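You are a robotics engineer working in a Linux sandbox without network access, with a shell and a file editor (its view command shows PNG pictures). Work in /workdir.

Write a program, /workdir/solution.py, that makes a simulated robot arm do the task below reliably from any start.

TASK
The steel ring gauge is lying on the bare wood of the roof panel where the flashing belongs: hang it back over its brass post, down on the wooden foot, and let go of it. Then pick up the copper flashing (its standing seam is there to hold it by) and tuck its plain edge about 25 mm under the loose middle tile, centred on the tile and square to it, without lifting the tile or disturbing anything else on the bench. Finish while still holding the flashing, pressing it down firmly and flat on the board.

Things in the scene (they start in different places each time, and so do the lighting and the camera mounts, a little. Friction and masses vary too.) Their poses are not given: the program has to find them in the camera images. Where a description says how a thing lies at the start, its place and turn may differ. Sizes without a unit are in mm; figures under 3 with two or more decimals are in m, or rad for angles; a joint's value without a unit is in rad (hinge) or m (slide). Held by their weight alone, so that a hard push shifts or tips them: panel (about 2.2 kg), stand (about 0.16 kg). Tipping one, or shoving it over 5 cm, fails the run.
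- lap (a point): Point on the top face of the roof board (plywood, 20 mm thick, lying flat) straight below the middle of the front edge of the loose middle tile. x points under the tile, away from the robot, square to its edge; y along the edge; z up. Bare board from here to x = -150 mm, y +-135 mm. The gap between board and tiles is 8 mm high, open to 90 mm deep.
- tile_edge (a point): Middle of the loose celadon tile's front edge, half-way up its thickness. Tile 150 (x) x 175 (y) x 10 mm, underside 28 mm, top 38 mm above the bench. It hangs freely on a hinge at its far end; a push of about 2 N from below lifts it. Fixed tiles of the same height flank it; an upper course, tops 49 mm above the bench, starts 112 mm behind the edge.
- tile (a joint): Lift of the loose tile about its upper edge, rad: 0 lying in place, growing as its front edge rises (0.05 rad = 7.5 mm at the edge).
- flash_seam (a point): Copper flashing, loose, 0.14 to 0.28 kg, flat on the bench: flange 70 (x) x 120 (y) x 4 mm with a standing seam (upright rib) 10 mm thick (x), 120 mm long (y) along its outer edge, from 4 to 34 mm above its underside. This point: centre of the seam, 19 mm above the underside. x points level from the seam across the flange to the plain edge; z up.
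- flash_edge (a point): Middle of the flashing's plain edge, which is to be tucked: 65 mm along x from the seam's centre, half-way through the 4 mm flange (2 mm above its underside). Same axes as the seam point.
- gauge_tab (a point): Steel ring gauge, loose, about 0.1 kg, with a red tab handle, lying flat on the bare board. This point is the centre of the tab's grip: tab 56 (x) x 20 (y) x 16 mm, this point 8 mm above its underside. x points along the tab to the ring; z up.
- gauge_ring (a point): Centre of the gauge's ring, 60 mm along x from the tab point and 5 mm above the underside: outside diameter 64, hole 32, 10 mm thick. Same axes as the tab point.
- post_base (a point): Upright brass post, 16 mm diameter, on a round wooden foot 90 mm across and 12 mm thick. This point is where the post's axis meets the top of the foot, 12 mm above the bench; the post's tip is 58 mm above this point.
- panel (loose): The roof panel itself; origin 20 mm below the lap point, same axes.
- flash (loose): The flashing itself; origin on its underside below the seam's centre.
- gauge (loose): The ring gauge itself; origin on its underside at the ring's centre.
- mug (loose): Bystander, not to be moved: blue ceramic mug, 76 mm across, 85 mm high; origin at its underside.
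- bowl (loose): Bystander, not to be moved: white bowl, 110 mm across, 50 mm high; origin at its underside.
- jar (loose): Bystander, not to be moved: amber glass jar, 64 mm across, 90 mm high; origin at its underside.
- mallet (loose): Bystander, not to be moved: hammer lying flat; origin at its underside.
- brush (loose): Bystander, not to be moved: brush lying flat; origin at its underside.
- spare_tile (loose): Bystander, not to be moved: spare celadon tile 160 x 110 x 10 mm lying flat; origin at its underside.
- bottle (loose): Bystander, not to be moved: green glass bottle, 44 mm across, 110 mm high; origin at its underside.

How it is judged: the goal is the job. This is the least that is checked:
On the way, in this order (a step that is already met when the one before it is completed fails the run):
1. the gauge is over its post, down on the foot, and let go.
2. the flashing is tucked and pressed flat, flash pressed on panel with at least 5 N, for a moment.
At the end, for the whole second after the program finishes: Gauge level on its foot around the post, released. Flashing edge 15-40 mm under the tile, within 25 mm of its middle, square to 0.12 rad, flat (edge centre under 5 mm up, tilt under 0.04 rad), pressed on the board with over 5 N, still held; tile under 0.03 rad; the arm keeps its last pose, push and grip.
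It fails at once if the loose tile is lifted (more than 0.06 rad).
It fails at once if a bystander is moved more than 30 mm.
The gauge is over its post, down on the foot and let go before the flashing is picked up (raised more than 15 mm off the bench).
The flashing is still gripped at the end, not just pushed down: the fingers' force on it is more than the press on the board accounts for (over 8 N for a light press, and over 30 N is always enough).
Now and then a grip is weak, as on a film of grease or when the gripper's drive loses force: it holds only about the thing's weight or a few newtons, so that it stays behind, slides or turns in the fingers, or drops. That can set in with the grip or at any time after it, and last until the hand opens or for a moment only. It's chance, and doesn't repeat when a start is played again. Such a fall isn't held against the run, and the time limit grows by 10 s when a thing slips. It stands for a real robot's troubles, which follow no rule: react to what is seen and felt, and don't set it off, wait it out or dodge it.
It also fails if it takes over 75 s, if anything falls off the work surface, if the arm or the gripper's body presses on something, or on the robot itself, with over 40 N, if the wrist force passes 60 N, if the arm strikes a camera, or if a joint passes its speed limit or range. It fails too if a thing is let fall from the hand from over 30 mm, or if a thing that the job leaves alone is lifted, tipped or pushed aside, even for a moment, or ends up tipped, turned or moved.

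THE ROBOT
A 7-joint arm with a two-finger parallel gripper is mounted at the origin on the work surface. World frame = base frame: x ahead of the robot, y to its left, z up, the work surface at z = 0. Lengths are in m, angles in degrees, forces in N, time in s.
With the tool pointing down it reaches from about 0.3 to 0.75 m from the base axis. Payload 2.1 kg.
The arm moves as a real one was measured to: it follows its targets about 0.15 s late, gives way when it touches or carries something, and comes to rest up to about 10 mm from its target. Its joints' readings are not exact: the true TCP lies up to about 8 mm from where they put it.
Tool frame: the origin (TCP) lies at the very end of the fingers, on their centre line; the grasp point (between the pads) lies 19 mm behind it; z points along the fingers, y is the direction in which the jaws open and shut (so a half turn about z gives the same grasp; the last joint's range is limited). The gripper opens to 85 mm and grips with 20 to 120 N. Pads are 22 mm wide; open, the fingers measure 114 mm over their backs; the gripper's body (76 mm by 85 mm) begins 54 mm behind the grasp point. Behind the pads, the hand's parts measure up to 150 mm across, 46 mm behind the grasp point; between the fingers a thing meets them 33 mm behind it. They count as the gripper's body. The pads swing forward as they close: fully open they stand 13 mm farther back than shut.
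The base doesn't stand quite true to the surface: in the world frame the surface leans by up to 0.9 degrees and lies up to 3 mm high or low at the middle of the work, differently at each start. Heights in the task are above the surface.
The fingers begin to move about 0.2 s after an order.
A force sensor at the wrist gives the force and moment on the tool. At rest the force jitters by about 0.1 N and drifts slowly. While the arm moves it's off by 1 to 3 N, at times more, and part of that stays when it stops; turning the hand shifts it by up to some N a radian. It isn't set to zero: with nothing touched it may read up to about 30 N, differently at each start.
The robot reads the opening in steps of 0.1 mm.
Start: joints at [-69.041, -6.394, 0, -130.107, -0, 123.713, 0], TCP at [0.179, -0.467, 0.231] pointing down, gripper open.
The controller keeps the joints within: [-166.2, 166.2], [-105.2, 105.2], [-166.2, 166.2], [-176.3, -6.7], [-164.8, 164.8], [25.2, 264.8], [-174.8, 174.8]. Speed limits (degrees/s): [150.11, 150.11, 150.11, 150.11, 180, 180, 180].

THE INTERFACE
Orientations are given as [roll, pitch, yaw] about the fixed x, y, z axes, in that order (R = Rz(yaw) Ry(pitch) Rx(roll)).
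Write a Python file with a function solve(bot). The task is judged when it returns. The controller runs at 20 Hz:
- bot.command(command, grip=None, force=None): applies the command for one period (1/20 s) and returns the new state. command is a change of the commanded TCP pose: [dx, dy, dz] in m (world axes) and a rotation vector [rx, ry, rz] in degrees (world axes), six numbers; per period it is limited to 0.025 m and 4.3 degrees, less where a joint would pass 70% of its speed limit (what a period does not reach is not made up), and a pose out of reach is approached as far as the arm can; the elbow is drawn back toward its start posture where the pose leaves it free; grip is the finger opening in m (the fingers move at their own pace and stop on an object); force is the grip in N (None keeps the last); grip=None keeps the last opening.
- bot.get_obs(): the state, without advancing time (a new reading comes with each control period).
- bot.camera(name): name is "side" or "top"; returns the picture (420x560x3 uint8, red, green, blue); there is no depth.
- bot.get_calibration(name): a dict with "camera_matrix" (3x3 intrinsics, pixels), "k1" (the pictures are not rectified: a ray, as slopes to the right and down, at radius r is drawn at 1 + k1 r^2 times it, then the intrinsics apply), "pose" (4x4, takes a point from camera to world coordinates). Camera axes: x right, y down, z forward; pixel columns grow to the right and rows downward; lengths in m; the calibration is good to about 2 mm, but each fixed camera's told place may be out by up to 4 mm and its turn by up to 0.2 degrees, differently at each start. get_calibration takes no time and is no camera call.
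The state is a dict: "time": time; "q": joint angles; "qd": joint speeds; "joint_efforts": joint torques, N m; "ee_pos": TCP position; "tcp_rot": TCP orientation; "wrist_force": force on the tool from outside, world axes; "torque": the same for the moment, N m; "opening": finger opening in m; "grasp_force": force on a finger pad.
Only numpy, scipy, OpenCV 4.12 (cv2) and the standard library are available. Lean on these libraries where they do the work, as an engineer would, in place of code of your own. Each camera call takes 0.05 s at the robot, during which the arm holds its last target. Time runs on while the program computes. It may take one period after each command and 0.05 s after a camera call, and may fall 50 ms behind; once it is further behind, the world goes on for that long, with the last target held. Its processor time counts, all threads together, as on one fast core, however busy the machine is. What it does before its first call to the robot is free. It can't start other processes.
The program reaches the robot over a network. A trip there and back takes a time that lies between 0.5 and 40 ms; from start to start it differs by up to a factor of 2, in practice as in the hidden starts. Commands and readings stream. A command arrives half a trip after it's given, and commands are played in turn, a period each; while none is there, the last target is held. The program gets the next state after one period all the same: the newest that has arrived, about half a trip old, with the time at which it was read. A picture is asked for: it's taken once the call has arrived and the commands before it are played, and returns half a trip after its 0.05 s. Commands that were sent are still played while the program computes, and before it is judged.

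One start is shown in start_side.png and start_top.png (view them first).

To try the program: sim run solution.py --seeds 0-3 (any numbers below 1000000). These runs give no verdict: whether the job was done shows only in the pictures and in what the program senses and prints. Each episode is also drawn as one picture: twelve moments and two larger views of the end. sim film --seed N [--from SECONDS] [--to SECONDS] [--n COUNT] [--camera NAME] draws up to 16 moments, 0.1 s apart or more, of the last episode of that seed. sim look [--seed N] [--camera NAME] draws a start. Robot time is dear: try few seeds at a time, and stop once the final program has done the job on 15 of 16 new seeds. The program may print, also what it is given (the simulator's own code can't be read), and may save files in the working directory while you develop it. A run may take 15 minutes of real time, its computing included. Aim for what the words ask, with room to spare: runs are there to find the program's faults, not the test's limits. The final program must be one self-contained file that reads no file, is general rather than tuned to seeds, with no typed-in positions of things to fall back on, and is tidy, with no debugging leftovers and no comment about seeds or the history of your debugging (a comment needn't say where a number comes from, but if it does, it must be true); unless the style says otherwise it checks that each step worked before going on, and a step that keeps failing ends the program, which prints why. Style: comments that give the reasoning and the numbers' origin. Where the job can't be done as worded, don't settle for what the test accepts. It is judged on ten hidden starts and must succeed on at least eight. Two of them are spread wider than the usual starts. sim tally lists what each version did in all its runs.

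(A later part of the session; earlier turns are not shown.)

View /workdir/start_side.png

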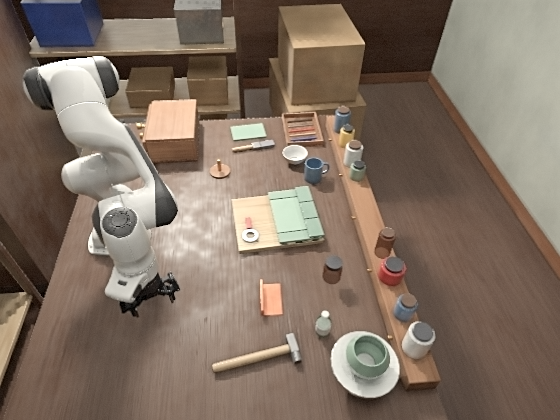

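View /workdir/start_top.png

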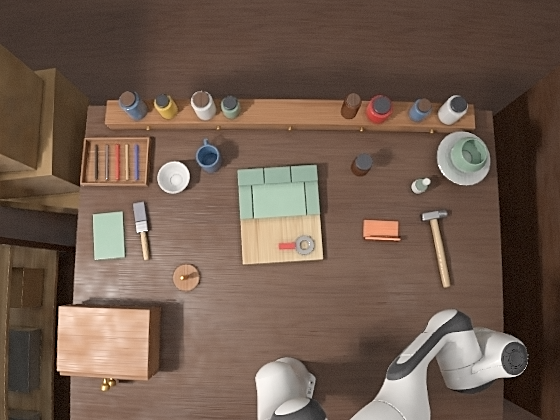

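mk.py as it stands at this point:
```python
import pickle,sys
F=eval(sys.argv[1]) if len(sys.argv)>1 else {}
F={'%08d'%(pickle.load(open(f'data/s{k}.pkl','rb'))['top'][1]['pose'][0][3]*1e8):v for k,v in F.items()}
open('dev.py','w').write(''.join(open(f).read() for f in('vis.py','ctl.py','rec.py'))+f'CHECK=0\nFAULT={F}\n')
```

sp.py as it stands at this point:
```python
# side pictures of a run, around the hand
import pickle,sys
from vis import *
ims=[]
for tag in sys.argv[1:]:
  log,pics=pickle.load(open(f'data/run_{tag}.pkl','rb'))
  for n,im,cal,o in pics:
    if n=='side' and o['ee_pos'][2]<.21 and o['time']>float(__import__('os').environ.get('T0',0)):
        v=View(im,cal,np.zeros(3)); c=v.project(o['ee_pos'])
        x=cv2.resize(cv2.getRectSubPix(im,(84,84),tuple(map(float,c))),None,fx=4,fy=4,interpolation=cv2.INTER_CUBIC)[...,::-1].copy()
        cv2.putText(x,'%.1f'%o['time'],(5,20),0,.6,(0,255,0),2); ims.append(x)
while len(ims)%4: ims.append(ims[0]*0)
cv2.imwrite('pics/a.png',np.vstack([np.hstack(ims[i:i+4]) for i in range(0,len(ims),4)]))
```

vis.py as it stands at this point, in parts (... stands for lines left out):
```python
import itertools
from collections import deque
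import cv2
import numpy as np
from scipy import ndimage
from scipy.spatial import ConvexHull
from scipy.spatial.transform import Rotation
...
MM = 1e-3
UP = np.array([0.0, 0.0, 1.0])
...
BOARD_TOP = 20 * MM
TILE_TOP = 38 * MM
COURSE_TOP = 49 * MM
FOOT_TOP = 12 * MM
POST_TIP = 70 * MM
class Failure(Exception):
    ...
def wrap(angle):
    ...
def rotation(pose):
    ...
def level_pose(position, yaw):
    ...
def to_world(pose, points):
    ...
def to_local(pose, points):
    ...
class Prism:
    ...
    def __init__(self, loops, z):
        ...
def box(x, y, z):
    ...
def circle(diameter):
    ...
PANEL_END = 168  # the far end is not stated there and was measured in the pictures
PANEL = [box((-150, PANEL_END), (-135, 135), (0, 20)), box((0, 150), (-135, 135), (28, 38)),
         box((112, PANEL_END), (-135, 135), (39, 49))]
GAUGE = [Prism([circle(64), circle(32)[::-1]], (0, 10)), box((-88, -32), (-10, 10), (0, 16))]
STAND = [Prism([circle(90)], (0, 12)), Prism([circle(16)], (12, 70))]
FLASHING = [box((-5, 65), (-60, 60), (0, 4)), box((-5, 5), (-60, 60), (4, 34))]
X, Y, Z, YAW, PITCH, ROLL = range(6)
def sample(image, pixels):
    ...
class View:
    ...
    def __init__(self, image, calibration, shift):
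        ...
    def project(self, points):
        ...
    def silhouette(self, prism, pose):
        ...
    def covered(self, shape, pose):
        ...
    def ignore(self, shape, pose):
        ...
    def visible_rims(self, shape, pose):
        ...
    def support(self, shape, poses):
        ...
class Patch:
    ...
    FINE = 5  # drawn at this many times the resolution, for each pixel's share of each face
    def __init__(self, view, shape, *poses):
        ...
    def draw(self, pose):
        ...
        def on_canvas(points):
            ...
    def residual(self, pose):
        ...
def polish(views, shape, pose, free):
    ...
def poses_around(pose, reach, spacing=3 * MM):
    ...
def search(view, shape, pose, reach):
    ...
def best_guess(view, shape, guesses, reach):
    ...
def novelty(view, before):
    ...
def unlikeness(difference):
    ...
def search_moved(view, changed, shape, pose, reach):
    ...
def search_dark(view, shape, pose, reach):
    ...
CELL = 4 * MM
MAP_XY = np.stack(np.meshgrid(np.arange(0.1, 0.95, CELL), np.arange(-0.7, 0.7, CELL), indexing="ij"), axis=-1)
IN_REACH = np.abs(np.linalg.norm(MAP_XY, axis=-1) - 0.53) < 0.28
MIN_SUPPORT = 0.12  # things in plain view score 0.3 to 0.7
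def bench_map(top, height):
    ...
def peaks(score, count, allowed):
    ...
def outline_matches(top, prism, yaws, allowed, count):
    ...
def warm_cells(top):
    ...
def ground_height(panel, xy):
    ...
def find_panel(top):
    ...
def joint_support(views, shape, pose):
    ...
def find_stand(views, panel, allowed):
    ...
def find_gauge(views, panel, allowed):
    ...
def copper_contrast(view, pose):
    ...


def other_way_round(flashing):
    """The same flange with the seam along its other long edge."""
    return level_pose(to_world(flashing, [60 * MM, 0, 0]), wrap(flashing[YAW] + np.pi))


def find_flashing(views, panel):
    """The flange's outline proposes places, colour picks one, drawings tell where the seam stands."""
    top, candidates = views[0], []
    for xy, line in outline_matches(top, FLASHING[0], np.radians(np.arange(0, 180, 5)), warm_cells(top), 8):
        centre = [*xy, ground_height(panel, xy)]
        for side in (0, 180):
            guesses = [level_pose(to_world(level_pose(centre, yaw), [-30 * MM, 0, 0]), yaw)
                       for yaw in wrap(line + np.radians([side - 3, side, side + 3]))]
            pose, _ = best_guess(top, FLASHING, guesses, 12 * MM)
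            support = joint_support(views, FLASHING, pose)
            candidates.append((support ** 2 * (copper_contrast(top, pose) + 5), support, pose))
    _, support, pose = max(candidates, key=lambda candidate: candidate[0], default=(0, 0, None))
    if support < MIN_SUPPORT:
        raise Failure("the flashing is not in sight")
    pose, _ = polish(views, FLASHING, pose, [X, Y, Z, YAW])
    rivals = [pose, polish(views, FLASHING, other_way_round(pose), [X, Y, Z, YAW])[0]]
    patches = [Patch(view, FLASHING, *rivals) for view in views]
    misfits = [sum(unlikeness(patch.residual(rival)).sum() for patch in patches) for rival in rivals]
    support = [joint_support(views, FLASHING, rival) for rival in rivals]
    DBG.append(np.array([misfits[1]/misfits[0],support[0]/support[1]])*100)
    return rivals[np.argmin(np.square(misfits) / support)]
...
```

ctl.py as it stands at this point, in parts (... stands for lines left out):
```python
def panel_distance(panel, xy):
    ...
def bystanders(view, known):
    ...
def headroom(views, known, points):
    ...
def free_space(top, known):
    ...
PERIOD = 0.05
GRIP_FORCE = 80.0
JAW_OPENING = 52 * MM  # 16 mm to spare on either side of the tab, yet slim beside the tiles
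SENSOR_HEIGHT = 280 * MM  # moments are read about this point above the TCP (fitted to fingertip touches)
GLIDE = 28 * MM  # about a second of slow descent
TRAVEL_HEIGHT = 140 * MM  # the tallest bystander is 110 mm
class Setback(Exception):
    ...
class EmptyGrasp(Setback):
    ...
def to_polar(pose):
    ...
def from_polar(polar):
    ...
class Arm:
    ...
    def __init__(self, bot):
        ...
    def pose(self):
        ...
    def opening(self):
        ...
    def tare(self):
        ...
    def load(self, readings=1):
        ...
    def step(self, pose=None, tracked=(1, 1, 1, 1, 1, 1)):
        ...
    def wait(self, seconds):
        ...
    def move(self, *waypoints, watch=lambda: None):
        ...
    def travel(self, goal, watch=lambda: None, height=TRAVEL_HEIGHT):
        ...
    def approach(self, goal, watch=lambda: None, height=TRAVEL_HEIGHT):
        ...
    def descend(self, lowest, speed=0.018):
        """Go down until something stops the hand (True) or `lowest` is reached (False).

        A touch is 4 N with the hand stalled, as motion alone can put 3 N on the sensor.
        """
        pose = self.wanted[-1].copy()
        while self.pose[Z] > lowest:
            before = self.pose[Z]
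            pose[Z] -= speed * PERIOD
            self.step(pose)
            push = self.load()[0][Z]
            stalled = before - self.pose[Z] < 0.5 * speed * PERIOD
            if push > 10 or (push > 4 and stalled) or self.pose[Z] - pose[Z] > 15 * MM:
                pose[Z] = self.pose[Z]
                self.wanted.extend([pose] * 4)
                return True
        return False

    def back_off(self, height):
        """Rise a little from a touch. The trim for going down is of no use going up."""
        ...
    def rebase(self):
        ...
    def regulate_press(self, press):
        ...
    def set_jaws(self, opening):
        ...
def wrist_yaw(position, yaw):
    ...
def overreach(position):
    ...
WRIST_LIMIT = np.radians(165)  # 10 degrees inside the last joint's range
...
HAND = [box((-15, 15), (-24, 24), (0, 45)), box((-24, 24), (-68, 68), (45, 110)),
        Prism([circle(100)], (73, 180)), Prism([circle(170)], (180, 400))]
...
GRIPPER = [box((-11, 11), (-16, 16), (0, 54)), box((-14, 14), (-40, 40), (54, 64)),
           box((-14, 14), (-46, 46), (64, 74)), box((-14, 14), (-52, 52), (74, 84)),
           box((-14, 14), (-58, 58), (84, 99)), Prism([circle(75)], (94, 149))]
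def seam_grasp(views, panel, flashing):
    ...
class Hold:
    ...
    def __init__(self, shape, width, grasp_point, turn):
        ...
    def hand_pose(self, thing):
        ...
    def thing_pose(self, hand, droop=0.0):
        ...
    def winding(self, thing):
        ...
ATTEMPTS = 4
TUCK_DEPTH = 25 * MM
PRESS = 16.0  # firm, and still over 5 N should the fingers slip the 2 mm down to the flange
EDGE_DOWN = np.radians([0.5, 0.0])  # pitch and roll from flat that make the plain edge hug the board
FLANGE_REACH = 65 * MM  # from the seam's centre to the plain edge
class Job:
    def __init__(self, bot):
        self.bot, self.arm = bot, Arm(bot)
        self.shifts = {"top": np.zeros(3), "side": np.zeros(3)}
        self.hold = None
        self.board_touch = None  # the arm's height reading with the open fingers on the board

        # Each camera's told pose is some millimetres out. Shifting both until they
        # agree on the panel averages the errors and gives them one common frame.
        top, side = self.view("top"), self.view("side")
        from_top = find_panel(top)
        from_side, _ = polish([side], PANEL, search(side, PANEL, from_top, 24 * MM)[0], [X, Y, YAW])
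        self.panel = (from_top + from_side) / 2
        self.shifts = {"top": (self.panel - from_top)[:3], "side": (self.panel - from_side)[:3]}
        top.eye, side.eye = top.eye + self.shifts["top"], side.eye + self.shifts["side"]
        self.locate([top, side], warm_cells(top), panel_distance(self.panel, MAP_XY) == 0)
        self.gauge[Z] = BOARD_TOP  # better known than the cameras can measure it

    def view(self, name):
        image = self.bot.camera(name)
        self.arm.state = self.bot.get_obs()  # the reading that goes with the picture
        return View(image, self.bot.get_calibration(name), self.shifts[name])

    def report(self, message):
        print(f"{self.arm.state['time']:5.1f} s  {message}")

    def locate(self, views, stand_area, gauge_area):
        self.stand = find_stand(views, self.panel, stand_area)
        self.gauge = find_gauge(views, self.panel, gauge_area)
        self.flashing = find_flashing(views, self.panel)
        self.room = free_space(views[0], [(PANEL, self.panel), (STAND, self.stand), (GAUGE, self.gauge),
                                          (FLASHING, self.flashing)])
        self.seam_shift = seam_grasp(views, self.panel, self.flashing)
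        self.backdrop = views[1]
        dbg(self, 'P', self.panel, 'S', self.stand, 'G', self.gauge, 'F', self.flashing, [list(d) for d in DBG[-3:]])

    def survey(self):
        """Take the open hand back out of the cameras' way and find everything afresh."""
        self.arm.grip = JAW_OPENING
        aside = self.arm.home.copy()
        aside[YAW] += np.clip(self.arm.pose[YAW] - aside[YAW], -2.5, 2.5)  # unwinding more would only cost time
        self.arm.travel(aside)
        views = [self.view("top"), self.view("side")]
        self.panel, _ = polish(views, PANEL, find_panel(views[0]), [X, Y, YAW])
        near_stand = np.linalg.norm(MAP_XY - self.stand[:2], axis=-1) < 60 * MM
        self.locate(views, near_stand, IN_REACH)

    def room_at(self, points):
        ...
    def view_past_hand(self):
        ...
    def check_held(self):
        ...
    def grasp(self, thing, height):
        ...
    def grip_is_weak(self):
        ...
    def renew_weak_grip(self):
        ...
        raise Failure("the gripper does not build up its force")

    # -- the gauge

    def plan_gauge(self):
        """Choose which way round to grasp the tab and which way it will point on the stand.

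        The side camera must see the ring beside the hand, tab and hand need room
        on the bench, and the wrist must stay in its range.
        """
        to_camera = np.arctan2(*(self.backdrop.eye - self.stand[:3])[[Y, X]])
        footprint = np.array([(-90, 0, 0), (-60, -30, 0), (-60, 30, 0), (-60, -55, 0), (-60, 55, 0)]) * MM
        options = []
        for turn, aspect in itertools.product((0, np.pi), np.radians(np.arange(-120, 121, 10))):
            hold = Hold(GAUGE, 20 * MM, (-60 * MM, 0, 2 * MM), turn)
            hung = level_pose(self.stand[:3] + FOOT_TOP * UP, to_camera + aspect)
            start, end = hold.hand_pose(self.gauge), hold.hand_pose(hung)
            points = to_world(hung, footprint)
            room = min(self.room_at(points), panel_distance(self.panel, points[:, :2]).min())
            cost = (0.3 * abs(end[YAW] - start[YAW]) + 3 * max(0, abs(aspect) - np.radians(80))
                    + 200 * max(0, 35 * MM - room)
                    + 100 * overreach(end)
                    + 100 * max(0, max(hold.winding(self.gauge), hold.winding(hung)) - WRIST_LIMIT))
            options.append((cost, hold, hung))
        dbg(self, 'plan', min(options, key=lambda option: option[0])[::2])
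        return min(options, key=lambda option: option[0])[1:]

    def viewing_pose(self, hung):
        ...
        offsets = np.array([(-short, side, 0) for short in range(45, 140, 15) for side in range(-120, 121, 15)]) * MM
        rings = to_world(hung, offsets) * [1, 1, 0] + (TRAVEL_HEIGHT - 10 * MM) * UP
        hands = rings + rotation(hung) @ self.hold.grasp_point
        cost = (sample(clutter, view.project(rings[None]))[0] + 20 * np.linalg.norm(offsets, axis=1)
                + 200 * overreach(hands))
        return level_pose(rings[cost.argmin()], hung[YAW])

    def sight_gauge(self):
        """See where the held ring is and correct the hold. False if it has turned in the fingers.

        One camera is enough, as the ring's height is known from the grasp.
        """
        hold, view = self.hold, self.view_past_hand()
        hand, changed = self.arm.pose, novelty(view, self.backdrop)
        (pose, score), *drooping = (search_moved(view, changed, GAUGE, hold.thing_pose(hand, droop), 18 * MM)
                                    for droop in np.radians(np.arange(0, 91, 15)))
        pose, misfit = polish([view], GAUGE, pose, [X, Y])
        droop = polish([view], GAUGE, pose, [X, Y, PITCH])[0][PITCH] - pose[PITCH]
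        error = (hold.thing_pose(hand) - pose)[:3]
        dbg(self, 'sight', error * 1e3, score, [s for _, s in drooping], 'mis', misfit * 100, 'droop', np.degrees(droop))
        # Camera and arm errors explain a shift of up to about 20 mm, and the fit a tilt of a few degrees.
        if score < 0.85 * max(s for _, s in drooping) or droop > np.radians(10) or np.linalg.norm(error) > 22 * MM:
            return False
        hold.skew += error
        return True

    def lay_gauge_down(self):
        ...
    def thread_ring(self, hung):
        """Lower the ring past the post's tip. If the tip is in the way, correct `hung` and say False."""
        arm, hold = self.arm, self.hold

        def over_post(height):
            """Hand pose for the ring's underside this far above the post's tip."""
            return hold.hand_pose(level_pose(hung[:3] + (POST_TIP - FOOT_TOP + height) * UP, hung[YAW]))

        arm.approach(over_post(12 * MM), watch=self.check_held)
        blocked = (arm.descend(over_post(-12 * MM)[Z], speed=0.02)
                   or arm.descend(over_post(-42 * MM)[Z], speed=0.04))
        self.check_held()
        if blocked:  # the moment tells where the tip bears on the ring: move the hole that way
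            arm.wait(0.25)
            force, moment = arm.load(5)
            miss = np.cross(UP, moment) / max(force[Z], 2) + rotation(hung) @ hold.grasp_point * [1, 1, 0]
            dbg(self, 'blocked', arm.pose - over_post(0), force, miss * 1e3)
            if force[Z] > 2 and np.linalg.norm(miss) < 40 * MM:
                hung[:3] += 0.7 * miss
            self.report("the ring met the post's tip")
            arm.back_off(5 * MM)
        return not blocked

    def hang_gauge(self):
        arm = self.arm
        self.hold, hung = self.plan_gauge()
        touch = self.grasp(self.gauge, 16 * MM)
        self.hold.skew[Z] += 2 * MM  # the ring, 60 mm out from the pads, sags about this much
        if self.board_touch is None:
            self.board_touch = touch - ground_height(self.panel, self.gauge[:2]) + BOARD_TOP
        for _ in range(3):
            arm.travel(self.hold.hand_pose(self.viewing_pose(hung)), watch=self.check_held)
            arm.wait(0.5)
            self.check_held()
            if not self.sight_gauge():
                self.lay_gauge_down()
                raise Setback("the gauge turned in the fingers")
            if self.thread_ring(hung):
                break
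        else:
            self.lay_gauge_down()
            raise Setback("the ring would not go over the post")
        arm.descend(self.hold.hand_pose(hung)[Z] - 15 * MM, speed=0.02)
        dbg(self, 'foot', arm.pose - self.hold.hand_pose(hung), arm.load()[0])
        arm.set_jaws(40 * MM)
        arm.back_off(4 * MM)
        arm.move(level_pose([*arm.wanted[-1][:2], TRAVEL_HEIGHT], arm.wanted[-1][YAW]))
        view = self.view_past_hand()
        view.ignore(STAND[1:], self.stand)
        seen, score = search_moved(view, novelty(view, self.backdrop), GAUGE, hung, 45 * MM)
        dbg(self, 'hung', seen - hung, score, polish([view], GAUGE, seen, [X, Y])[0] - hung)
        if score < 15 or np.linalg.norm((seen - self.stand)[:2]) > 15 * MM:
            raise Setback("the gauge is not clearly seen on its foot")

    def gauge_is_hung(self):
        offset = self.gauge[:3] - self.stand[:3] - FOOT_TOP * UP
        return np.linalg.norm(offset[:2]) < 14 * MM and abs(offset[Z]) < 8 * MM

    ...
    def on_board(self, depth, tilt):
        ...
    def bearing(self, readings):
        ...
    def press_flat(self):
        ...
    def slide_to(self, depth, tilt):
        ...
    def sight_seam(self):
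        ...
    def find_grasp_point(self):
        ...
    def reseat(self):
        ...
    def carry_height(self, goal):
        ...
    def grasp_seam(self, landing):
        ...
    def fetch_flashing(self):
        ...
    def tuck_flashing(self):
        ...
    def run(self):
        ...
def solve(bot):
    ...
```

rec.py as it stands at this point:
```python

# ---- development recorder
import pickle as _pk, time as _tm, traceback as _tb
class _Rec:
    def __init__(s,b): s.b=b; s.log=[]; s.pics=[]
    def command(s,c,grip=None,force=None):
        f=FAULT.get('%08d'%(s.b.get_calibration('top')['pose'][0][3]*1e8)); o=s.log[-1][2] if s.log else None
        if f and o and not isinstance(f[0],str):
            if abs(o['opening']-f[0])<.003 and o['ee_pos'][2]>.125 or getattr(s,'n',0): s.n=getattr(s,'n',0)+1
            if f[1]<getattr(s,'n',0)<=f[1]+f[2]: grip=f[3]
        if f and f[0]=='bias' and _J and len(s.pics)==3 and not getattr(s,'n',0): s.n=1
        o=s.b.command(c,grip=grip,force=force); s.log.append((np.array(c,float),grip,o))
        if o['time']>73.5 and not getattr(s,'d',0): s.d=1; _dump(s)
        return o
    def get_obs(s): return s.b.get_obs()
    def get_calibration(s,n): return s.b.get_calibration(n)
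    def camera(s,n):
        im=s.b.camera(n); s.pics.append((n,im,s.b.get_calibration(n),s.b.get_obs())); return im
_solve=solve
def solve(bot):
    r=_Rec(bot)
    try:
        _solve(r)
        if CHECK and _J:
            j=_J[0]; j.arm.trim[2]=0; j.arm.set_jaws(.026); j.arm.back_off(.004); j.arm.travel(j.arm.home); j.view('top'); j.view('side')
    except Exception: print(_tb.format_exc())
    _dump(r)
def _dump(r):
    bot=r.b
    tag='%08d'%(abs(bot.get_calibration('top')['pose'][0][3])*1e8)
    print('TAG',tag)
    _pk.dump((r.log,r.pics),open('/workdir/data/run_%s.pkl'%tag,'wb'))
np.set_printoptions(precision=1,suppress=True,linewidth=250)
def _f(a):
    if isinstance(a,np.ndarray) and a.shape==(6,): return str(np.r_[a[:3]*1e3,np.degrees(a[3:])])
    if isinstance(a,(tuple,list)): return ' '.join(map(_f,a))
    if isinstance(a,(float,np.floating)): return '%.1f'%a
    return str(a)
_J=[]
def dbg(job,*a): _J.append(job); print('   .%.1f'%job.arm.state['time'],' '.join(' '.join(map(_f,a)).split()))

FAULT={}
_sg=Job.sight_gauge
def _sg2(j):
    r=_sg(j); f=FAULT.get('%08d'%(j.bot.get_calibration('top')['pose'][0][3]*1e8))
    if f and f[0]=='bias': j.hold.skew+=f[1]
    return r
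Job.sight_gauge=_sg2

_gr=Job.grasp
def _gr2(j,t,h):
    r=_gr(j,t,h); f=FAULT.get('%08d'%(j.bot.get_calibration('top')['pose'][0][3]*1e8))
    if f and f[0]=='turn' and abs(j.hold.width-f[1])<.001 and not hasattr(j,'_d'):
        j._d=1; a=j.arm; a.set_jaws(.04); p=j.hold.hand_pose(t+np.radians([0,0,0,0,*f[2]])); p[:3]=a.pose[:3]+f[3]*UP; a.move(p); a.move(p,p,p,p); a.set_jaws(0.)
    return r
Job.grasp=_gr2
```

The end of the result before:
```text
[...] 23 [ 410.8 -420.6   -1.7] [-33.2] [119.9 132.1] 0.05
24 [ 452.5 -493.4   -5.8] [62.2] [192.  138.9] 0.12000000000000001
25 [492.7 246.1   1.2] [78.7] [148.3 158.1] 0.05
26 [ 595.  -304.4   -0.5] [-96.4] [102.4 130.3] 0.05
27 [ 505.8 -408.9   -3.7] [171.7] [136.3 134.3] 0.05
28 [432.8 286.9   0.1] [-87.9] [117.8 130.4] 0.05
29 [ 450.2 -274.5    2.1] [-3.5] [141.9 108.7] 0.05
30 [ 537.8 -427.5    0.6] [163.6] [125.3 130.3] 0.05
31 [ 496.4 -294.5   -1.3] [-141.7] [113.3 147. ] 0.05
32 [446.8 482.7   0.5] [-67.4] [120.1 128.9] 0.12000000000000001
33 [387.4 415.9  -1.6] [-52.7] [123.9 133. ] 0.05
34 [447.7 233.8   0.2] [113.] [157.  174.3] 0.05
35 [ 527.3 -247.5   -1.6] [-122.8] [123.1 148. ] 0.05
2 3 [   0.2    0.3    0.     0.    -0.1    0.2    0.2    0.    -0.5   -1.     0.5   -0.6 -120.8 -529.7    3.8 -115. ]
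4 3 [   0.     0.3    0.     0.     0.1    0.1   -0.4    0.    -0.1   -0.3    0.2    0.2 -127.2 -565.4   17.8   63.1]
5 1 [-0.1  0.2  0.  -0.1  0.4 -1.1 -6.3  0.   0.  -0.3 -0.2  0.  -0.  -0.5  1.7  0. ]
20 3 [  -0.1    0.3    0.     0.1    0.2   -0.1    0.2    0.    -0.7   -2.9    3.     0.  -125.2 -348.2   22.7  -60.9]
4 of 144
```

```bash
cd /workdir; python3 - <<'E'
def rep(a,b):
    global s
    assert a in s,a
    s=s.replace(a,b)
s=open('vis.py').read()
rep("def find_flashing(views, panel)","def find_flashing(views, panel, allowed)"); rep("5)), warm_cells(top), 8)","5)), allowed, 8)")
open('vis.py','w').write(s)
s=open('ctl.py').read()
rep("stand_area, gauge_area):","stand_area, gauge_area, flashing_area):"); rep("find_flashing(views, self.panel)","find_flashing(views, self.panel, flashing_area)")
rep("        self.locate([top, side], warm_cells(top), panel_distance(self.panel, MAP_XY) == 0)","        on_panel = panel_distance(self.panel, MAP_XY) == 0\n        beside_panel = warm_cells(top) & ~on_panel\n        self.locate([top, side], beside_panel, on_panel, beside_panel)")
rep("near_stand, IN_REACH)","near_stand, IN_REACH, warm_cells(views[0]))")
open('ctl.py','w').write(s)
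E
python3 mk.py "{6:('turn',.02,(-35,0),.006),13:(.0086,30,10,.03),16:('turn',.01,(0,20),.006),20:('turn',.02,(-14,0),.003)}"; sed -i "s/o\['ee_pos'\]\[2\]>.125/o['ee_pos'][2]>.06/" dev.py rec.py; sim run dev.py --seeds 6,13,16,20 | cut -c1-200
```

```text
seed 6: stopped at 85.00 s: out of time (85.0 s, 2.51 s of it while the program computed)
  peaks (forces smoothed over 0.04 s; joint_speed as a share of its limit): {'wrist_N': 11.65, 'joint_speed': 0.56}
  printed:
       .0.1 P [580.1 37.6 0. -4.5 0. 0. ] S [538.6 282.5 1.3 0. 0. 0. ] G [482.9 65.7 22.2 -92.7 0. 0. ] F [ 453.5 -180.9 0.3 -109.4 0. 0. ] 29.1 60.4 34.2 17.8 105.2 132.9
       .0.1 plan 0.0 [538.6 282.5 13.3 -93.3 0. 0. ]
       .6.1 touch [ 0.5 0.1 2. -0. 0. -0. ] [-4.5 -2.2 8.7]
       .7.0 closed [-0.6 -0.8 8.2 0.1 0.1 0.4] [-0.2 -0. -1.1] 17.8 79.6
       .12.9 sight [ 5. 22.3 0. ] 43.6 79.0 87.8 82.0 80.4 83.2 68.7 mis 52.6 droop 11.6
     16.9 s  hanging the gauge: the gauge turned in the fingers
       .21.1 P [580.1 37.5 0. -4.3 0. 0. ] S [538.6 282.7 1. 0. 0. 0. ] G [374.3 305.6 2.9 -92.4 0. 0. ] F [ 453.3 -181.2 0.9 -109.5 0. 0. ] 60.4 65.6 14.6 103.1 134.3
       .21.1 plan 0.0 [538.6 282.7 13. -93.3 0. 0. ]
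       .28.0 touch [ 0.2 0.4 1. -0. 0. 0. ] [-3. -2.8 7.8]
       .28.9 closed [-0.2 -1.4 7.6 0. 0.3 0.2] [-0.1 -0. -1.3] 17.7 81.1
       .31.4 sight [ 5.4 -18.6 0. ] 21.2 7.0 0.2 -1.8 -2.7 1.7 3.8 mis 36.1 droop -1.5
       .35.1 blocked [ 1.2 0.7 -1.3 0. 0.1 0. ] [-0.8 -0.3 4.1] [ 9.3 17.4 0. ]
     35.1 s  the ring met the post's tip
       .37.4 sight [-1.6 15.4 0. ] 34.8 29.1 15.6 6.2 6.3 12.7 27.3 mis 30.1 droop -0.9
       .41.0 blocked [ 1.1 0.5 -1.5 0.1 0.1 0. ] [-0.2 -0.1 4.1] [-27.2 -14. 0. ]
     41.0 s  the ring met the post's tip
       .43.2 sight [-0.4 0.2 0. ] 40.8 30.3 8.8 2.3 0.1 6.2 21.7 mis 23.6 droop -1.0
       .46.8 blocked [ 1.6 0.2 -5.2 0. 0.1 0. ] [ 0.3 -0.3 -0. ] [19.3 69.4 0. ]
     46.8 s  the ring met the post's tip
     51.8 s  hanging the gauge: the ring would not go over the post
       .56.1 P [580.1 37.6 0. -4.3 0. 0. ] S [536.4 283.3 1.3 0. 0. 0. ] G [376.4 312.6 3.1 -89.7 0. 0. ] F [ 453.5 -181.4 1.3 -109.5 0. 0. ] 8.6 60.7 67.9 13.9 103.9 135.0
       .56.1 plan 0.0 [536.4 283.3 13.3 -93.2 0. 0. ]
       .62.9 touch [ 0.2 0.4 0.9 -0. 0. -0. ] [-2.3 -2.3 7. ]
       .63.8 closed [-0.1 -1.5 7.6 0. 0.3 0.3] [ 0.1 -0.2 -1.6] 17.7 80.9
       .66.3 sight [ 3.4 -2.9 0. ] 29.8 16.4 0.6 -8.0 -9.5 -4.9 8.7 mis 30.9 droop -0.6
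       .71.7 foot [-0.3 0.4 -1.3 -0. 0. 0.1] [-0.9 -1. 5. ]
    TAG 38180659
       .73.7 hung [0. 3. 0. 0. 0. 0.] 47.0 [ 0.5 -0.2 0. 0. 0. 0. ]
     73.7 s  hanging the gauge: done
       .79.3 touch [ 0.9 -0.4 0.3 -0.1 -0.1 0.1] [-1.5 0.3 5.2]
       .80.2 closed [ 0. 0.5 6.6 -0.2 -0.6 0.3] [ 0.1 -0.1 -1.4] 8.6 80.1
       .80.2 carry 50.0
       .85.0 board -0.5 [-0.5 0.3 4.1]
seed 13: ran (49.11 s, 1.69 s of it while the program computed)
  peaks (forces smoothed over 0.04 s; joint_speed as a share of its limit): {'wrist_N': 17.21, 'joint_speed': 0.57}
  printed:
       .0.1 P [513.5 -74.2 0. -8.2 0. 0. ] S [ 551. -408.6 -3.6 0. 0. 0. ] G [ 462.6 -118.5 18.9 4.5 0. 0. ] F [570.9 258.1 -1.4 61.8 0. 0. ] 33.3 60.2 36.7 15.7 163.7 161.6
       .0.1 plan 0.1 [ 551. -408.6 8.4 -18.9 0. 0. ]
       .6.0 touch [ 0.2 -0.1 -1.2 -0. 0. 0. ] [-4.3 4. 12.1]
       .6.9 closed [-0. -0.7 5.1 -0.4 0.5 0.5] [-0.1 0.1 -1.3] 17.8 79.5
       .9.7 sight [-3. -1.9 0. ] 179.9 164.2 136.4 87.1 42.6 21.0 9.8 mis 16.8 droop -0.3
       .14.9 foot [ 0.9 -0.7 1. -0. 0.3 0.1] [-1.1 0.8 5.8]
       .16.9 hung [0. 0. 0. 0. 0. 0.] 200.6 [ 0. -0. 0. 0. 0. 0.]
     16.9 s  hanging the gauge: done
       .23.1 touch [-0.2 0.2 2.2 0. -0.1 0.1] [-1.5 -0.7 4.7]
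       .24.0 closed [-0.6 -1.1 7.3 0. -0.2 0.3] [-0.1 0.1 0.1] 8.6 81.7
       .24.0 carry 50.0
     27.1 s  tucking the flashing: it slipped out of the fingers
       .29.9 P [513.6 -74.2 0. -8.2 0. 0. ] S [ 552. -407.4 -4. 0. 0. 0. ] G [ 550.3 -410.2 9.6 -21. 0. 0. ] F [403.3 -61.2 22.7 -7.2 0. 0. ] 47.4 59.8 22.2 109.3 111.8
       .36.1 touch [ 0.9 -0.1 -3.8 0. -0. 0.1] [-1.5 0.4 4.7]
       .37.1 closed [-1.5 -0.5 2.4 0. -0.3 0.3] [-1. 0.4 2.6] 8.6 81.3
       .37.1 carry 40.0
       .40.3 board 0.4 [-0.8 0.4 4.6]
       .42.7 press 5 15.7 [18.7 14.8] [-3.2 0.8 15.7] [431. -62. 22.4 -8.4 0.1 -0.4]
       .42.8 seam 44.8 depth -26.0 skew [ 7.5 -1.5 4.8] y 0.7
       .42.9 along 0.6 4.5
       .47.7 press 5 18.7 [27.6 3. ] [-4. 0.1 18.7] [475.1 -68. 19.9 -8.4 0.3 -0.2]
       .47.8 seam 45.8 depth 29.2 skew [ 4.5 -0. 4.7] y -0.4
     47.8 s  the edge is 29 mm under the tile, pressed with 19 N
     47.8 s  tucking the flashing: done
    TAG 37534926
seed 16: ran (42.08 s, 0.92 s of it while the program computed)
  peaks (forces smoothed over 0.04 s; joint_speed as a share of its limit): {'wrist_N': 23.77, 'joint_speed': 0.54}
  printed:
       .0.1 P [ 500.2 -107. 0. -5.1 0. 0. ] S [ 420.1 -321.5 0.2 0. 0. 0. ] G [442.5 -56.4 17.8 80.5 0. 0. ] F [419.1 347. -5.3 -50.1 0. 0. ] 32.4 63.5 37.5 13.1 126.9 146.8
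       .0.1 plan 0.9 [ 420.1 -321.5 12.2 3.7 0. 0. ]
       .6.3 touch [-0.5 0.2 2.2 0. 0. -0.1] [-5.2 1.2 10. ]
       .7.1 closed [ 1.1 -0.8 8.6 0.1 0.3 -0.6] [-0.1 0.1 -0.7] 17.8 79.2
       .10.1 sight [ 2.1 -0.7 0. ] 153.5 143.3 83.5 41.2 29.0 23.6 20.3 mis 8.7 droop 0.7
       .15.6 foot [ 1.3 0. -0.5 0.1 -0.3 -0.1] [-0.5 0.9 4.5]
       .17.6 hung [3. 0. 0. 0. 0. 0.] 161.3 [ 2.9 -0.5 0. 0. 0. 0. ]
     17.6 s  hanging the gauge: done
       .23.3 touch [ 0.7 0.5 5.5 -0. -0.1 -0. ] [-2.6 -2.3 10.4]
       .24.2 closed [-0.3 -1.6 11.7 0. -0.3 0.1] [-0.3 -0.2 0.3] 8.6 80.4
       .26.8 carry 50.0
       .30.7 board 19.9 [-3.2 -0.3 12.4]
     30.7 s  the flashing is not held properly: gripping it anew on the board
       .35.9 press 5 18.9 [17.1 3.8] [-4.6 1.2 18.9] [ 413.8 -101.6 15.8 -5.2 0. -0. ]
       .36.0 seam 40.9 depth -27.3 skew [6. 3. 7.5] y -5.8
       .36.1 along -6.5 3.0
       .40.7 press 5 17.3 [31.1 -0.1] [-5. 1.3 17.3] [ 460.5 -103.6 20.3 -5.1 0.2 -0.1]
       .40.8 seam 50.9 depth 23.7 skew [7.5 3. 7.8] y -0.3
     40.8 s  the edge is 24 mm under the tile, pressed with 17 N
     40.8 s  tucking the flashing: done
    TAG 34398140
seed 20: ran (66.15 s, 1.86 s of it while the program computed)
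  peaks (forces smoothed over 0.04 s; joint_speed as a share of its limit): {'wrist_N': 18.93, 'joint_speed': 0.39}
  printed:
       .0.1 P [523.1 68.1 0. 1. 0. 0. ] S [ 366.5 -252.5 0.5 0. 0. 0. ] G [ 424.5 78.2 16.8 -107.4 0. 0. ] F [505.1 339.1 -7.6 61.5 0. 0. ] 36.5 58.1 34.9 16.0 164.4 152.6
       .0.1 plan 0.0 [ 366.5 -252.5 12.5 -105.7 0. 0. ]
       .6.5 touch [ 0.5 -0.2 -2.3 0.1 -0.1 0.1] [-5.3 -2.3 11.8]
       .7.4 closed [ 0.1 -0.8 4.4 -0.5 0.2 0.6] [ 0.2 0.1 -1.2] 17.7 80.3
       .12.6 sight [-0.3 7.6 0. ] 71.2 73.7 71.2 71.7 68.4 64.4 39.3 mis 15.8 droop 0.1
       .15.3 blocked [ 1.9 -2.8 16. -0.1 -0.2 1. ] [-1.3 -0.9 6.9] [ 3.7 -6.3 0. ]
     15.3 s  the ring met the post's tip
       .17.4 sight [0.8 0.9 0. ] 51.4 50.7 39.7 36.1 50.4 53.0 34.8 mis 21.0 droop 3.7
       .22.1 blocked [ 2.3 -1. -38.6 0. -0.1 0.4] [-1.1 0.9 6.5] [ -2.9 -16. 0. ]
     22.1 s  the ring met the post's tip
       .24.4 sight [-1.1 -1.8 0. ] 72.0 78.6 52.9 42.3 61.5 64.5 42.1 mis 17.3 droop 12.2
     28.5 s  hanging the gauge: the gauge turned in the fingers
       .31.4 P [523.3 68.1 0. 1. 0. 0. ] S [ 368.2 -247.4 0.7 0. 0. 0. ] G [ 516.7 -199.9 2.2 -103.7 0. 0. ] F [505.1 339. -7.7 61.4 0. 0. ] 57.6 68.2 15.6 165.8 153.5
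       .31.4 plan 0.0 [ 368.2 -247.4 12.7 -105.9 0. 0. ]
       .37.1 touch [ 0.1 -0.2 -0.3 -0. 0. 0. ] [-4.6 1.2 6.7]
       .38.0 closed [-0.9 -0.1 6. 0. 0. 0.4] [-0.3 -0.1 -0.7] 17.7 80.9
       .40.6 sight [-1. -3.9 0. ] 96.1 83.8 46.2 39.6 59.0 85.7 57.1 mis 23.1 droop -0.8
       .45.9 foot [-0. 0.1 -3. 0. -0. 0.1] [-1.2 0.4 6.4]
       .47.9 hung [ 0. -3. 0. 0. 0. 0.] 136.9 [ 0.4 -3.1 0. 0. 0. 0. ]
     47.9 s  hanging the gauge: done
       .53.4 touch [ 0.8 0.9 4.9 0. -0. 0.1] [-1.1 -0.5 4.2]
       .54.3 closed [-1. -1.7 11. 0. -0.1 0.3] [-1.5 -0.4 3.8] 8.6 81.8
       .54.3 carry 50.0
       .58.4 board 1.6 [-0.6 -0.8 4.4]
       .59.8 press 5 18.1 [ 9.8 -16.7] [-3.3 -1.3 18.1] [439.8 67.3 12.6 1. -1. 1. ]
       .59.9 seam 61.6 depth -23.2 skew [ 4.5 10.5 3.6] y -9.7
       .59.9 along -1.1 9.0
       .64.8 press 5 17.4 [27.7 18.2] [-4. -0.7 17.4] [484. 67.6 20.6 1. -0.8 0.5]
       .64.8 seam 58.9 depth 25.7 skew [ 4.5 10.5 4.2] y 0.2
     64.8 s  the edge is 26 mm under the tile, pressed with 17 N
     64.8 s  tucking the flashing: done
    TAG 34751874
seed 6 drawn, picture: /workdir/pics/film_59_6.png
seed 13 drawn, picture: /workdir/pics/film_59_13.png
seed 16 drawn, picture: /workdir/pics/film_59_16.png
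seed 20 drawn, picture: /workdir/pics/film_59_20.png
4 run
```

```bash
cd /workdir; python3 sp.py 38180659 34751874
```

View /workdir/pics/a.png

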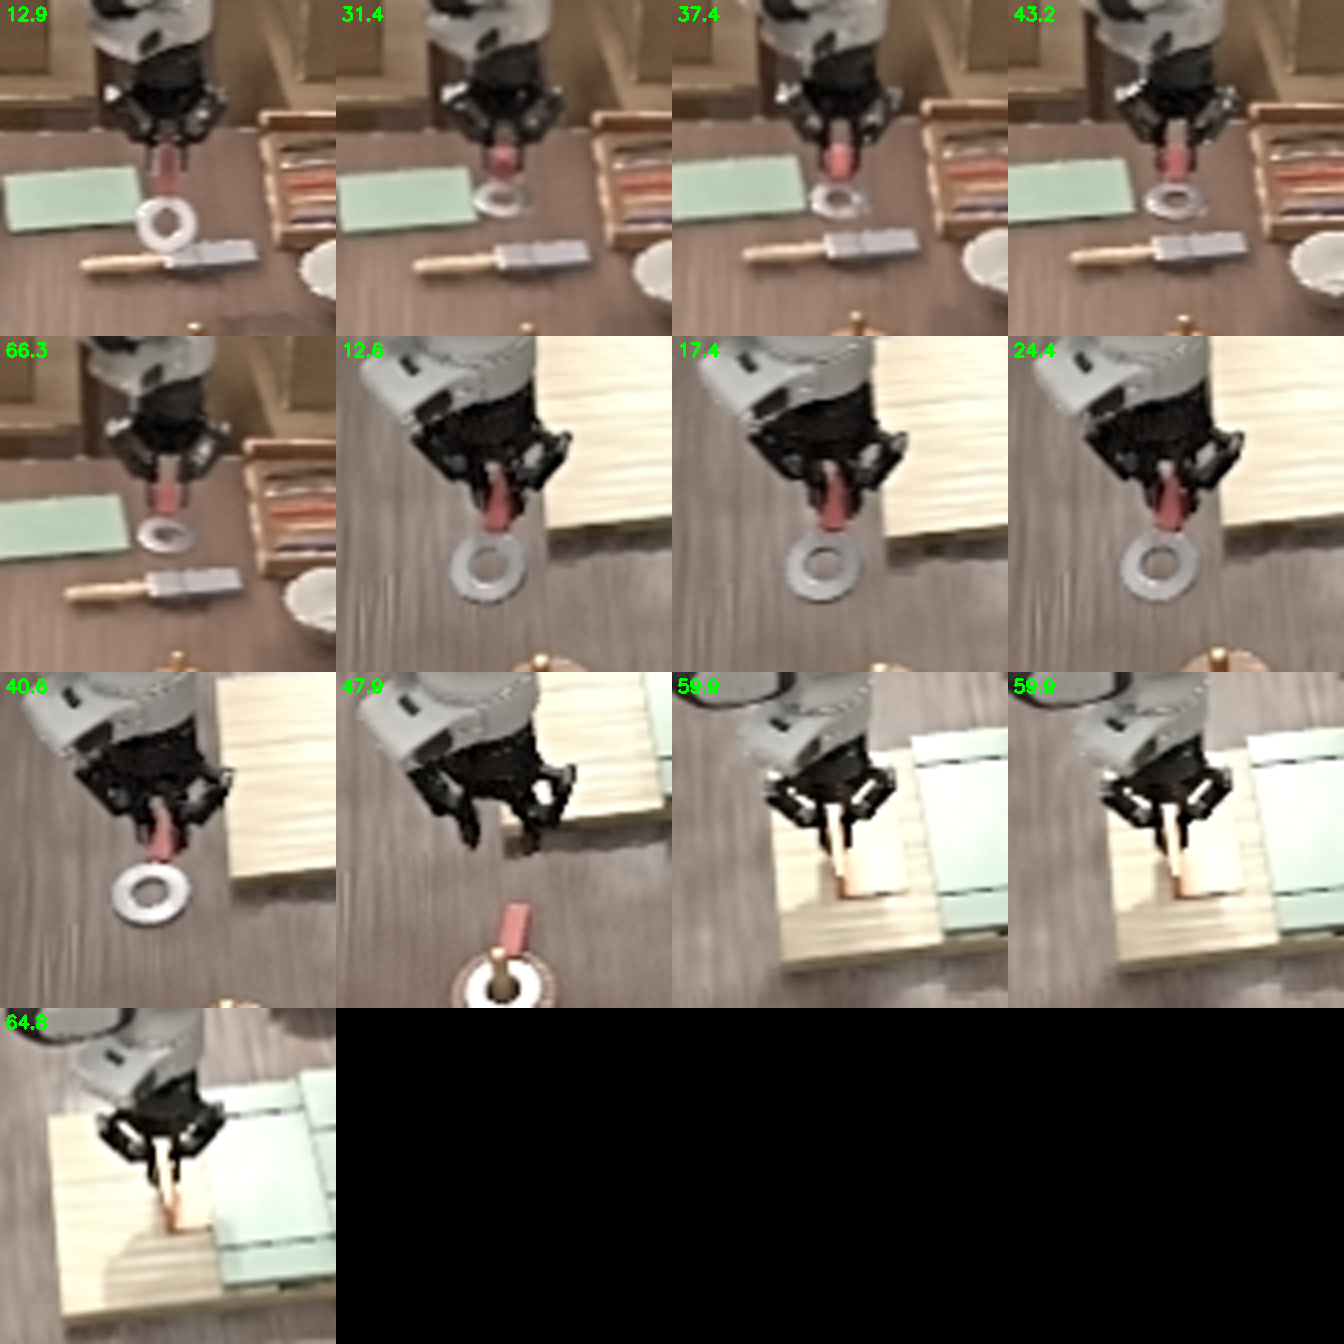

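```bash
cd /workdir; python3 - <<'E'
def cut(a,b,new):
    global s
    i=s.index(a); j=s.index(b,i); s=s[:i]+new+s[j:]
def rep(a,b):
    global s
    assert a in s,a
    s=s.replace(a,b)
s=open('ctl.py').read()
rep("3 * max(0, abs(aspect) - np.radians(80))","4 * max(0, abs(abs(aspect) - np.radians(75)) - 0.25)")
rep('''        The side camera must see the ring beside the hand, tab and hand need room
        on the bench, and the wrist must stay in its range.''','''        In rising order of weight: little turning; a side-on view, which shows the ring
        clear of the hand and any droop; room for tab and fingers; reach; the wrist's range.''')
cut("    def sight_gauge","        One camera",'''    def sight_gauge(self):
        """How far the hold misplaces the ring, or None if the gauge has turned in the fingers.

''')
rep('''            return False
        hold.skew += error
        return True
''','''            return None
        return error
''')
rep('''If the tip is in the way, correct `hung` and say False.''','''Returns None, or which way to go if the tip is in the way.''')
cut("        blocked = (arm.descend","    def hang_gauge",'''        for _ in range(3):  # a ring that only grazes the tip slides off it, and can go on
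            if not arm.descend(over_post(-12 * MM)[Z]):
                arm.descend(over_post(-42 * MM)[Z], speed=0.04)
            self.check_held()
            if arm.pose[Z] < over_post(-35 * MM)[Z]:
                return None
            arm.wait(0.25)
            force, moment = arm.load(5)
            if force[Z] > 2:
                break
        arm.back_off(5 * MM)
        # The moment tells, to within some millimetres, where the tip bears on the ring.
        miss = np.cross(UP, moment) / max(force[Z], 2) + rotation(hung) @ hold.grasp_point * (1, 1, 0)
        dbg(self, 'blocked', arm.pose - over_post(0), force, miss * 1e3)
        return miss * min(0.7, 12 * MM / np.linalg.norm(miss))

''')
rep('''            if not self.sight_gauge():
''','''            error = self.sight_gauge()
            if error is None:
''')
rep('''            if self.thread_ring(hung):
                break
''','''            self.hold.skew += error
            if miss is not None and np.linalg.norm(error) < 6 * MM:  # sight does not explain the miss: go by touch
                hung[:3] += miss
            miss = self.thread_ring(hung)
            if miss is None:
                break
            self.report("the ring met the post's tip")
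''')
rep("        for _ in range(3):\n            arm.travel(self.hold","        miss = None\n        for _ in range(3):\n            arm.travel(self.hold")
rep("abs(offset[Z]) < 8 * MM","abs(offset[Z]) < 10 * MM")
open('ctl.py','w').write(s)
s=open('rec.py').read()
rep("j.hold.skew+=f[1]","r=None if r is None else r+f[1]"); open('rec.py','w').write(s)
E
python3 mk.py "{6:('turn',.02,(-35,0),.006),20:('turn',.02,(-14,0),.003)}"; sim run dev.py --seeds 6,20,19,33 | cut -c1-200
```

```text
seed 6: ran (58.43 s, 1.64 s of it while the program computed)
  peaks (forces smoothed over 0.04 s; joint_speed as a share of its limit): {'wrist_N': 18.45, 'joint_speed': 0.53}
  printed:
       .0.1 P [580.1 37.6 0. -4.5 0. 0. ] S [538.6 282.5 1.3 0. 0. 0. ] G [482.9 65.7 22.2 -92.7 0. 0. ] F [ 453.5 -180.9 0.3 -109.4 0. 0. ] 29.1 60.4 34.2 17.8 105.2 132.9
       .0.1 plan 0.4 [538.6 282.5 13.3 -33.3 0. 0. ]
       .6.1 touch [ 0.6 0.1 2. -0. 0. -0. ] [-4.5 -2.3 8.8]
       .7.0 closed [-0.6 -0.8 8.2 0.1 0.1 0.4] [-0.2 -0.1 -0.9] 17.8 79.5
       .12.8 sight [12.1 17.2 0. ] 15.8 20.4 21.1 20.8 17.5 10.8 2.6 mis 15.0 droop 4.8
     16.6 s  hanging the gauge: the gauge turned in the fingers
       .20.6 P [580.1 37.7 0. -4.3 0. 0. ] S [538.6 282.6 1. 0. 0. 0. ] G [359.6 248.7 3.1 -32.1 0. 0. ] F [ 453.4 -181.2 1. -109.4 0. 0. ] 60.3 66.2 15.1 102.9 133.4
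       .20.6 plan 0.0 [538.6 282.6 13. -23.3 0. 0. ]
       .27.3 touch [ 0.4 0.5 0.6 -0. 0. -0. ] [-2.6 -1.8 7.6]
       .28.2 closed [ 0.9 -1. 7.5 0. 0.5 -0.6] [ 0. 0.1 -1.4] 17.7 80.1
       .30.6 sight [ 3.5 -2.7 0. ] 47.0 39.8 7.4 4.3 4.7 18.8 26.9 mis 14.1 droop 3.6
       .36.2 foot [ 1.1 0.7 -0.8 -0. 0.1 -0.2] [-1. -0.7 4.9]
       .38.1 hung [0. 0. 0. 0. 0. 0.] 70.3 [ 2.1 -1.1 0. 0. 0. 0. ]
     38.1 s  hanging the gauge: done
       .44.2 touch [-0. 0.2 0.6 -0. -0.1 0.1] [-1.2 0.8 4.3]
       .45.2 closed [ 0.4 0.8 6.9 -0. -0.6 0.3] [-0. 0. -1.5] 8.6 80.0
       .45.2 carry 50.0
       .49.4 board 6.9 [-3.1 0.2 12.7]
       .52.0 press 5 16.1 [28.7 10.4] [-3.8 0.5 16.1] [492.2 44.1 25.6 -4.4 0.6 3.3]
       .52.1 seam 44.2 depth -26.5 skew [ 3. -6. 12.5] y 5.7
       .52.2 along -4.8 7.5
       .57.1 press 5 18.0 [31.9 13.1] [-4.5 0.7 18. ] [541.2 40.8 19.6 -4.2 0.8 3.3]
       .57.1 seam 47.4 depth 26.1 skew [ 3. -6. 12.3] y 0.2
     57.1 s  the edge is 26 mm under the tile, pressed with 18 N
     57.1 s  tucking the flashing: done
    TAG 38180659
seed 20: ran (37.2 s, 0.99 s of it while the program computed)
  peaks (forces smoothed over 0.04 s; joint_speed as a share of its limit): {'wrist_N': 18.91, 'joint_speed': 0.42}
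  printed:
       .0.1 P [523.1 68.1 0. 1. 0. 0. ] S [ 366.5 -252.5 0.5 0. 0. 0. ] G [ 424.5 78.2 16.8 -107.4 0. 0. ] F [505.1 339.1 -7.6 61.5 0. 0. ] 36.5 58.1 34.9 16.0 164.4 152.6
       .0.1 plan 0.2 [ 366.5 -252.5 12.5 -145.7 0. 0. ]
       .6.5 touch [ 0.3 -0.2 -2.3 0. 0.1 -0.1] [-5.7 -0.2 10.7]
       .7.4 closed [ 0.4 -0.7 4. -0.6 -0.1 -0.6] [ 0.2 -0. -1.4] 17.8 80.5
       .12.8 sight [-3.3 8.5 0. ] 110.9 119.3 108.1 97.1 69.9 30.0 16.9 mis 17.4 droop 7.1
       .17.4 foot [ 0. 0.4 18.7 0. -0. -0.1] [-0.8 0.9 8.2]
       .19.2 hung [ 0. 12. 0. 0. 0. 0.] 148.5 [ 0.4 11.9 0. 0. 0. 0. ]
     19.2 s  hanging the gauge: done
       .24.7 touch [ 1.2 0.6 4.8 -0. -0. 0.2] [-1. -0.8 4.4]
       .25.7 closed [-1. -1.7 11. -0. -0.1 0.3] [-1.4 -0.2 3.9] 8.5 81.8
       .25.7 carry 50.0
       .29.8 board 1.6 [-1.1 -0.7 4.1]
       .30.9 press 5 18.7 [ 9. -16.2] [-3.8 -1.1 18.7] [439.5 67.5 12.7 1. -1.1 1. ]
       .31.0 seam 60.0 depth -23.4 skew [ 4.5 10.5 3.7] y -9.5
       .31.0 along -1.1 9.0
       .35.8 press 5 17.5 [27.1 17.5] [-4.2 -0.8 17.5] [483.7 67.5 20.6 1. -0.8 0.5]
       .35.9 seam 58.8 depth 25.5 skew [ 4.5 10.5 4.3] y 0.2
     35.9 s  the edge is 26 mm under the tile, pressed with 17 N
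     35.9 s  tucking the flashing: done
    TAG 34751874
seed 19: ran (38.39 s, 0.97 s of it while the program computed)
  peaks (forces smoothed over 0.04 s; joint_speed as a share of its limit): {'wrist_N': 21.49, 'joint_speed': 0.4}
  printed:
       .0.1 P [596.2 69.6 0. -14.8 0. 0. ] S [ 376.2 -342.5 -7.5 0. 0. 0. ] G [519.2 -1.4 22.8 -42.4 0. 0. ] F [438.4 363.6 2.3 -36.8 0. 0. ] 32.7 59.4 32.5 20.2 123.9 144.9
       .0.1 plan 0.1 [ 376.2 -342.5 4.5 -25.2 0. 0. ]
       .6.2 touch [ 0.2 -0.3 -1.8 0.1 -0.1 -0.1] [-5.5 -0.8 11. ]
       .7.2 closed [-0.1 -0.4 4.3 -0.7 -0.5 0.3] [ 0.2 0.2 -0.9] 17.8 79.3
       .10.3 sight [-2.8 -9.3 0. ] 132.7 108.9 45.8 17.8 12.9 4.8 4.4 mis 21.8 droop -1.6
       .15.6 foot [ 0.8 -0.8 0.8 -0. -0.2 -0. ] [-0.9 0.8 4.6]
       .17.6 hung [0. 0. 0. 0. 0. 0.] 139.0 [0.6 0.7 0. 0. 0. 0. ]
     17.6 s  hanging the gauge: done
       .23.8 touch [ 0.2 0.2 -1.1 -0. -0. 0. ] [-2. -0.9 4.9]
       .24.7 closed [-0. -1.7 5.1 0. -0.3 -0. ] [ 0.3 0. -2.2] 8.6 79.9
       .24.7 carry 40.0
       .28.4 board 1.3 [-1.4 -0.3 4.2]
       .28.5 press 0 3.8 [70.9 19.3] [-1.3 -0.2 3.8] [510.2 92.7 20.4 -14.8 0.4 0.1]
     28.5 s  the flashing is not held properly: gripping it anew on the board
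       .32.3 press 5 17.6 [29.1 6.4] [-3.6 -0.2 17.6] [512.7 93.5 21.7 -14.8 -0.1 0.2]
       .32.3 seam 60.8 depth -25.1 skew [ 3. -1.5 6.8] y 2.5
       .32.4 along -0.6 -7.5
       .37.0 press 5 17.6 [ 35.1 -10.8] [-5. -0.4 17.6] [558.1 79.1 20.6 -14.7 -0.2 0.4]
       .37.1 seam 65.5 depth 27.9 skew [ 0. -4.5 7.3] y 3.2
     37.1 s  the edge is 28 mm under the tile, pressed with 18 N
     37.1 s  tucking the flashing: done
    TAG 34840316
seed 33: ran (37.9 s, 1.03 s of it while the program computed)
  peaks (forces smoothed over 0.04 s; joint_speed as a share of its limit): {'wrist_N': 21.09, 'joint_speed': 0.49}
  printed:
       .0.1 P [549.8 -83.4 0. -8.5 0. 0. ] S [ 434.3 -422.1 1.5 0. 0. 0. ] G [499. -85.7 26.2 -72.8 0. 0. ] F [387.4 415.9 -1.6 -52.7 0. 0. ] 31.7 56.1 33.0 11.7 123.9 133.0
       .0.1 plan 0.3 [ 434.3 -422.1 13.5 -28.5 0. 0. ]
       .6.0 touch [ 0.2 -0.3 -1.4 0.1 -0.2 -0. ] [-4.4 1. 7.7]
       .6.9 closed [-0.4 -0.6 4.8 -0.4 -0.4 0.4] [ 0.2 -0. -1. ] 18.1 76.3
       .9.9 sight [ 3.8 -9.6 0. ] 109.2 99.6 50.7 31.9 31.5 17.5 18.8 mis 24.5 droop -0.2
       .15.3 foot [-0.1 -0. -0.7 -0. -0.1 -0. ] [-0.6 0.4 4.9]
       .17.3 hung [0. 3. 0. 0. 0. 0.] 137.7 [-0.4 1.3 0. 0. 0. 0. ]
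     17.3 s  hanging the gauge: done
       .23.7 touch [ 0.3 0.5 0.5 -0. -0. -0. ] [-1.1 -0.9 4.6]
       .24.7 closed [-0.6 -2. 6.4 0. -0.2 0.1] [ 0.3 0.1 -2.1] 8.6 80.9
       .24.7 carry 50.0
       .29.4 board 0.3 [-0.9 0.3 4.8]
       .31.8 press 5 15.6 [20. 0.4] [-4.7 -0.6 15.6] [466.6 -69.8 17.9 -8.9 0.2 -0.5]
       .31.9 seam 29.1 depth -22.8 skew [4.5 4.5 4.4] y -3.8
       .31.9 along -6.3 3.0
       .36.5 press 5 17.4 [32.1 -0.5] [-4.9 1.1 17.4] [510.5 -77.7 19.8 -8.4 0.5 -0.6]
       .36.6 seam 31.2 depth 25.3 skew [4.5 4.5 4.2] y -0.1
     36.6 s  the edge is 25 mm under the tile, pressed with 17 N
     36.6 s  tucking the flashing: done
    TAG 37556605
seed 6 drawn, picture: /workdir/pics/film_63_6.png
seed 19 drawn, picture: /workdir/pics/film_63_19.png
seed 20 drawn, picture: /workdir/pics/film_63_20.png
seed 33 drawn, picture: /workdir/pics/film_63_33.png
4 run
```

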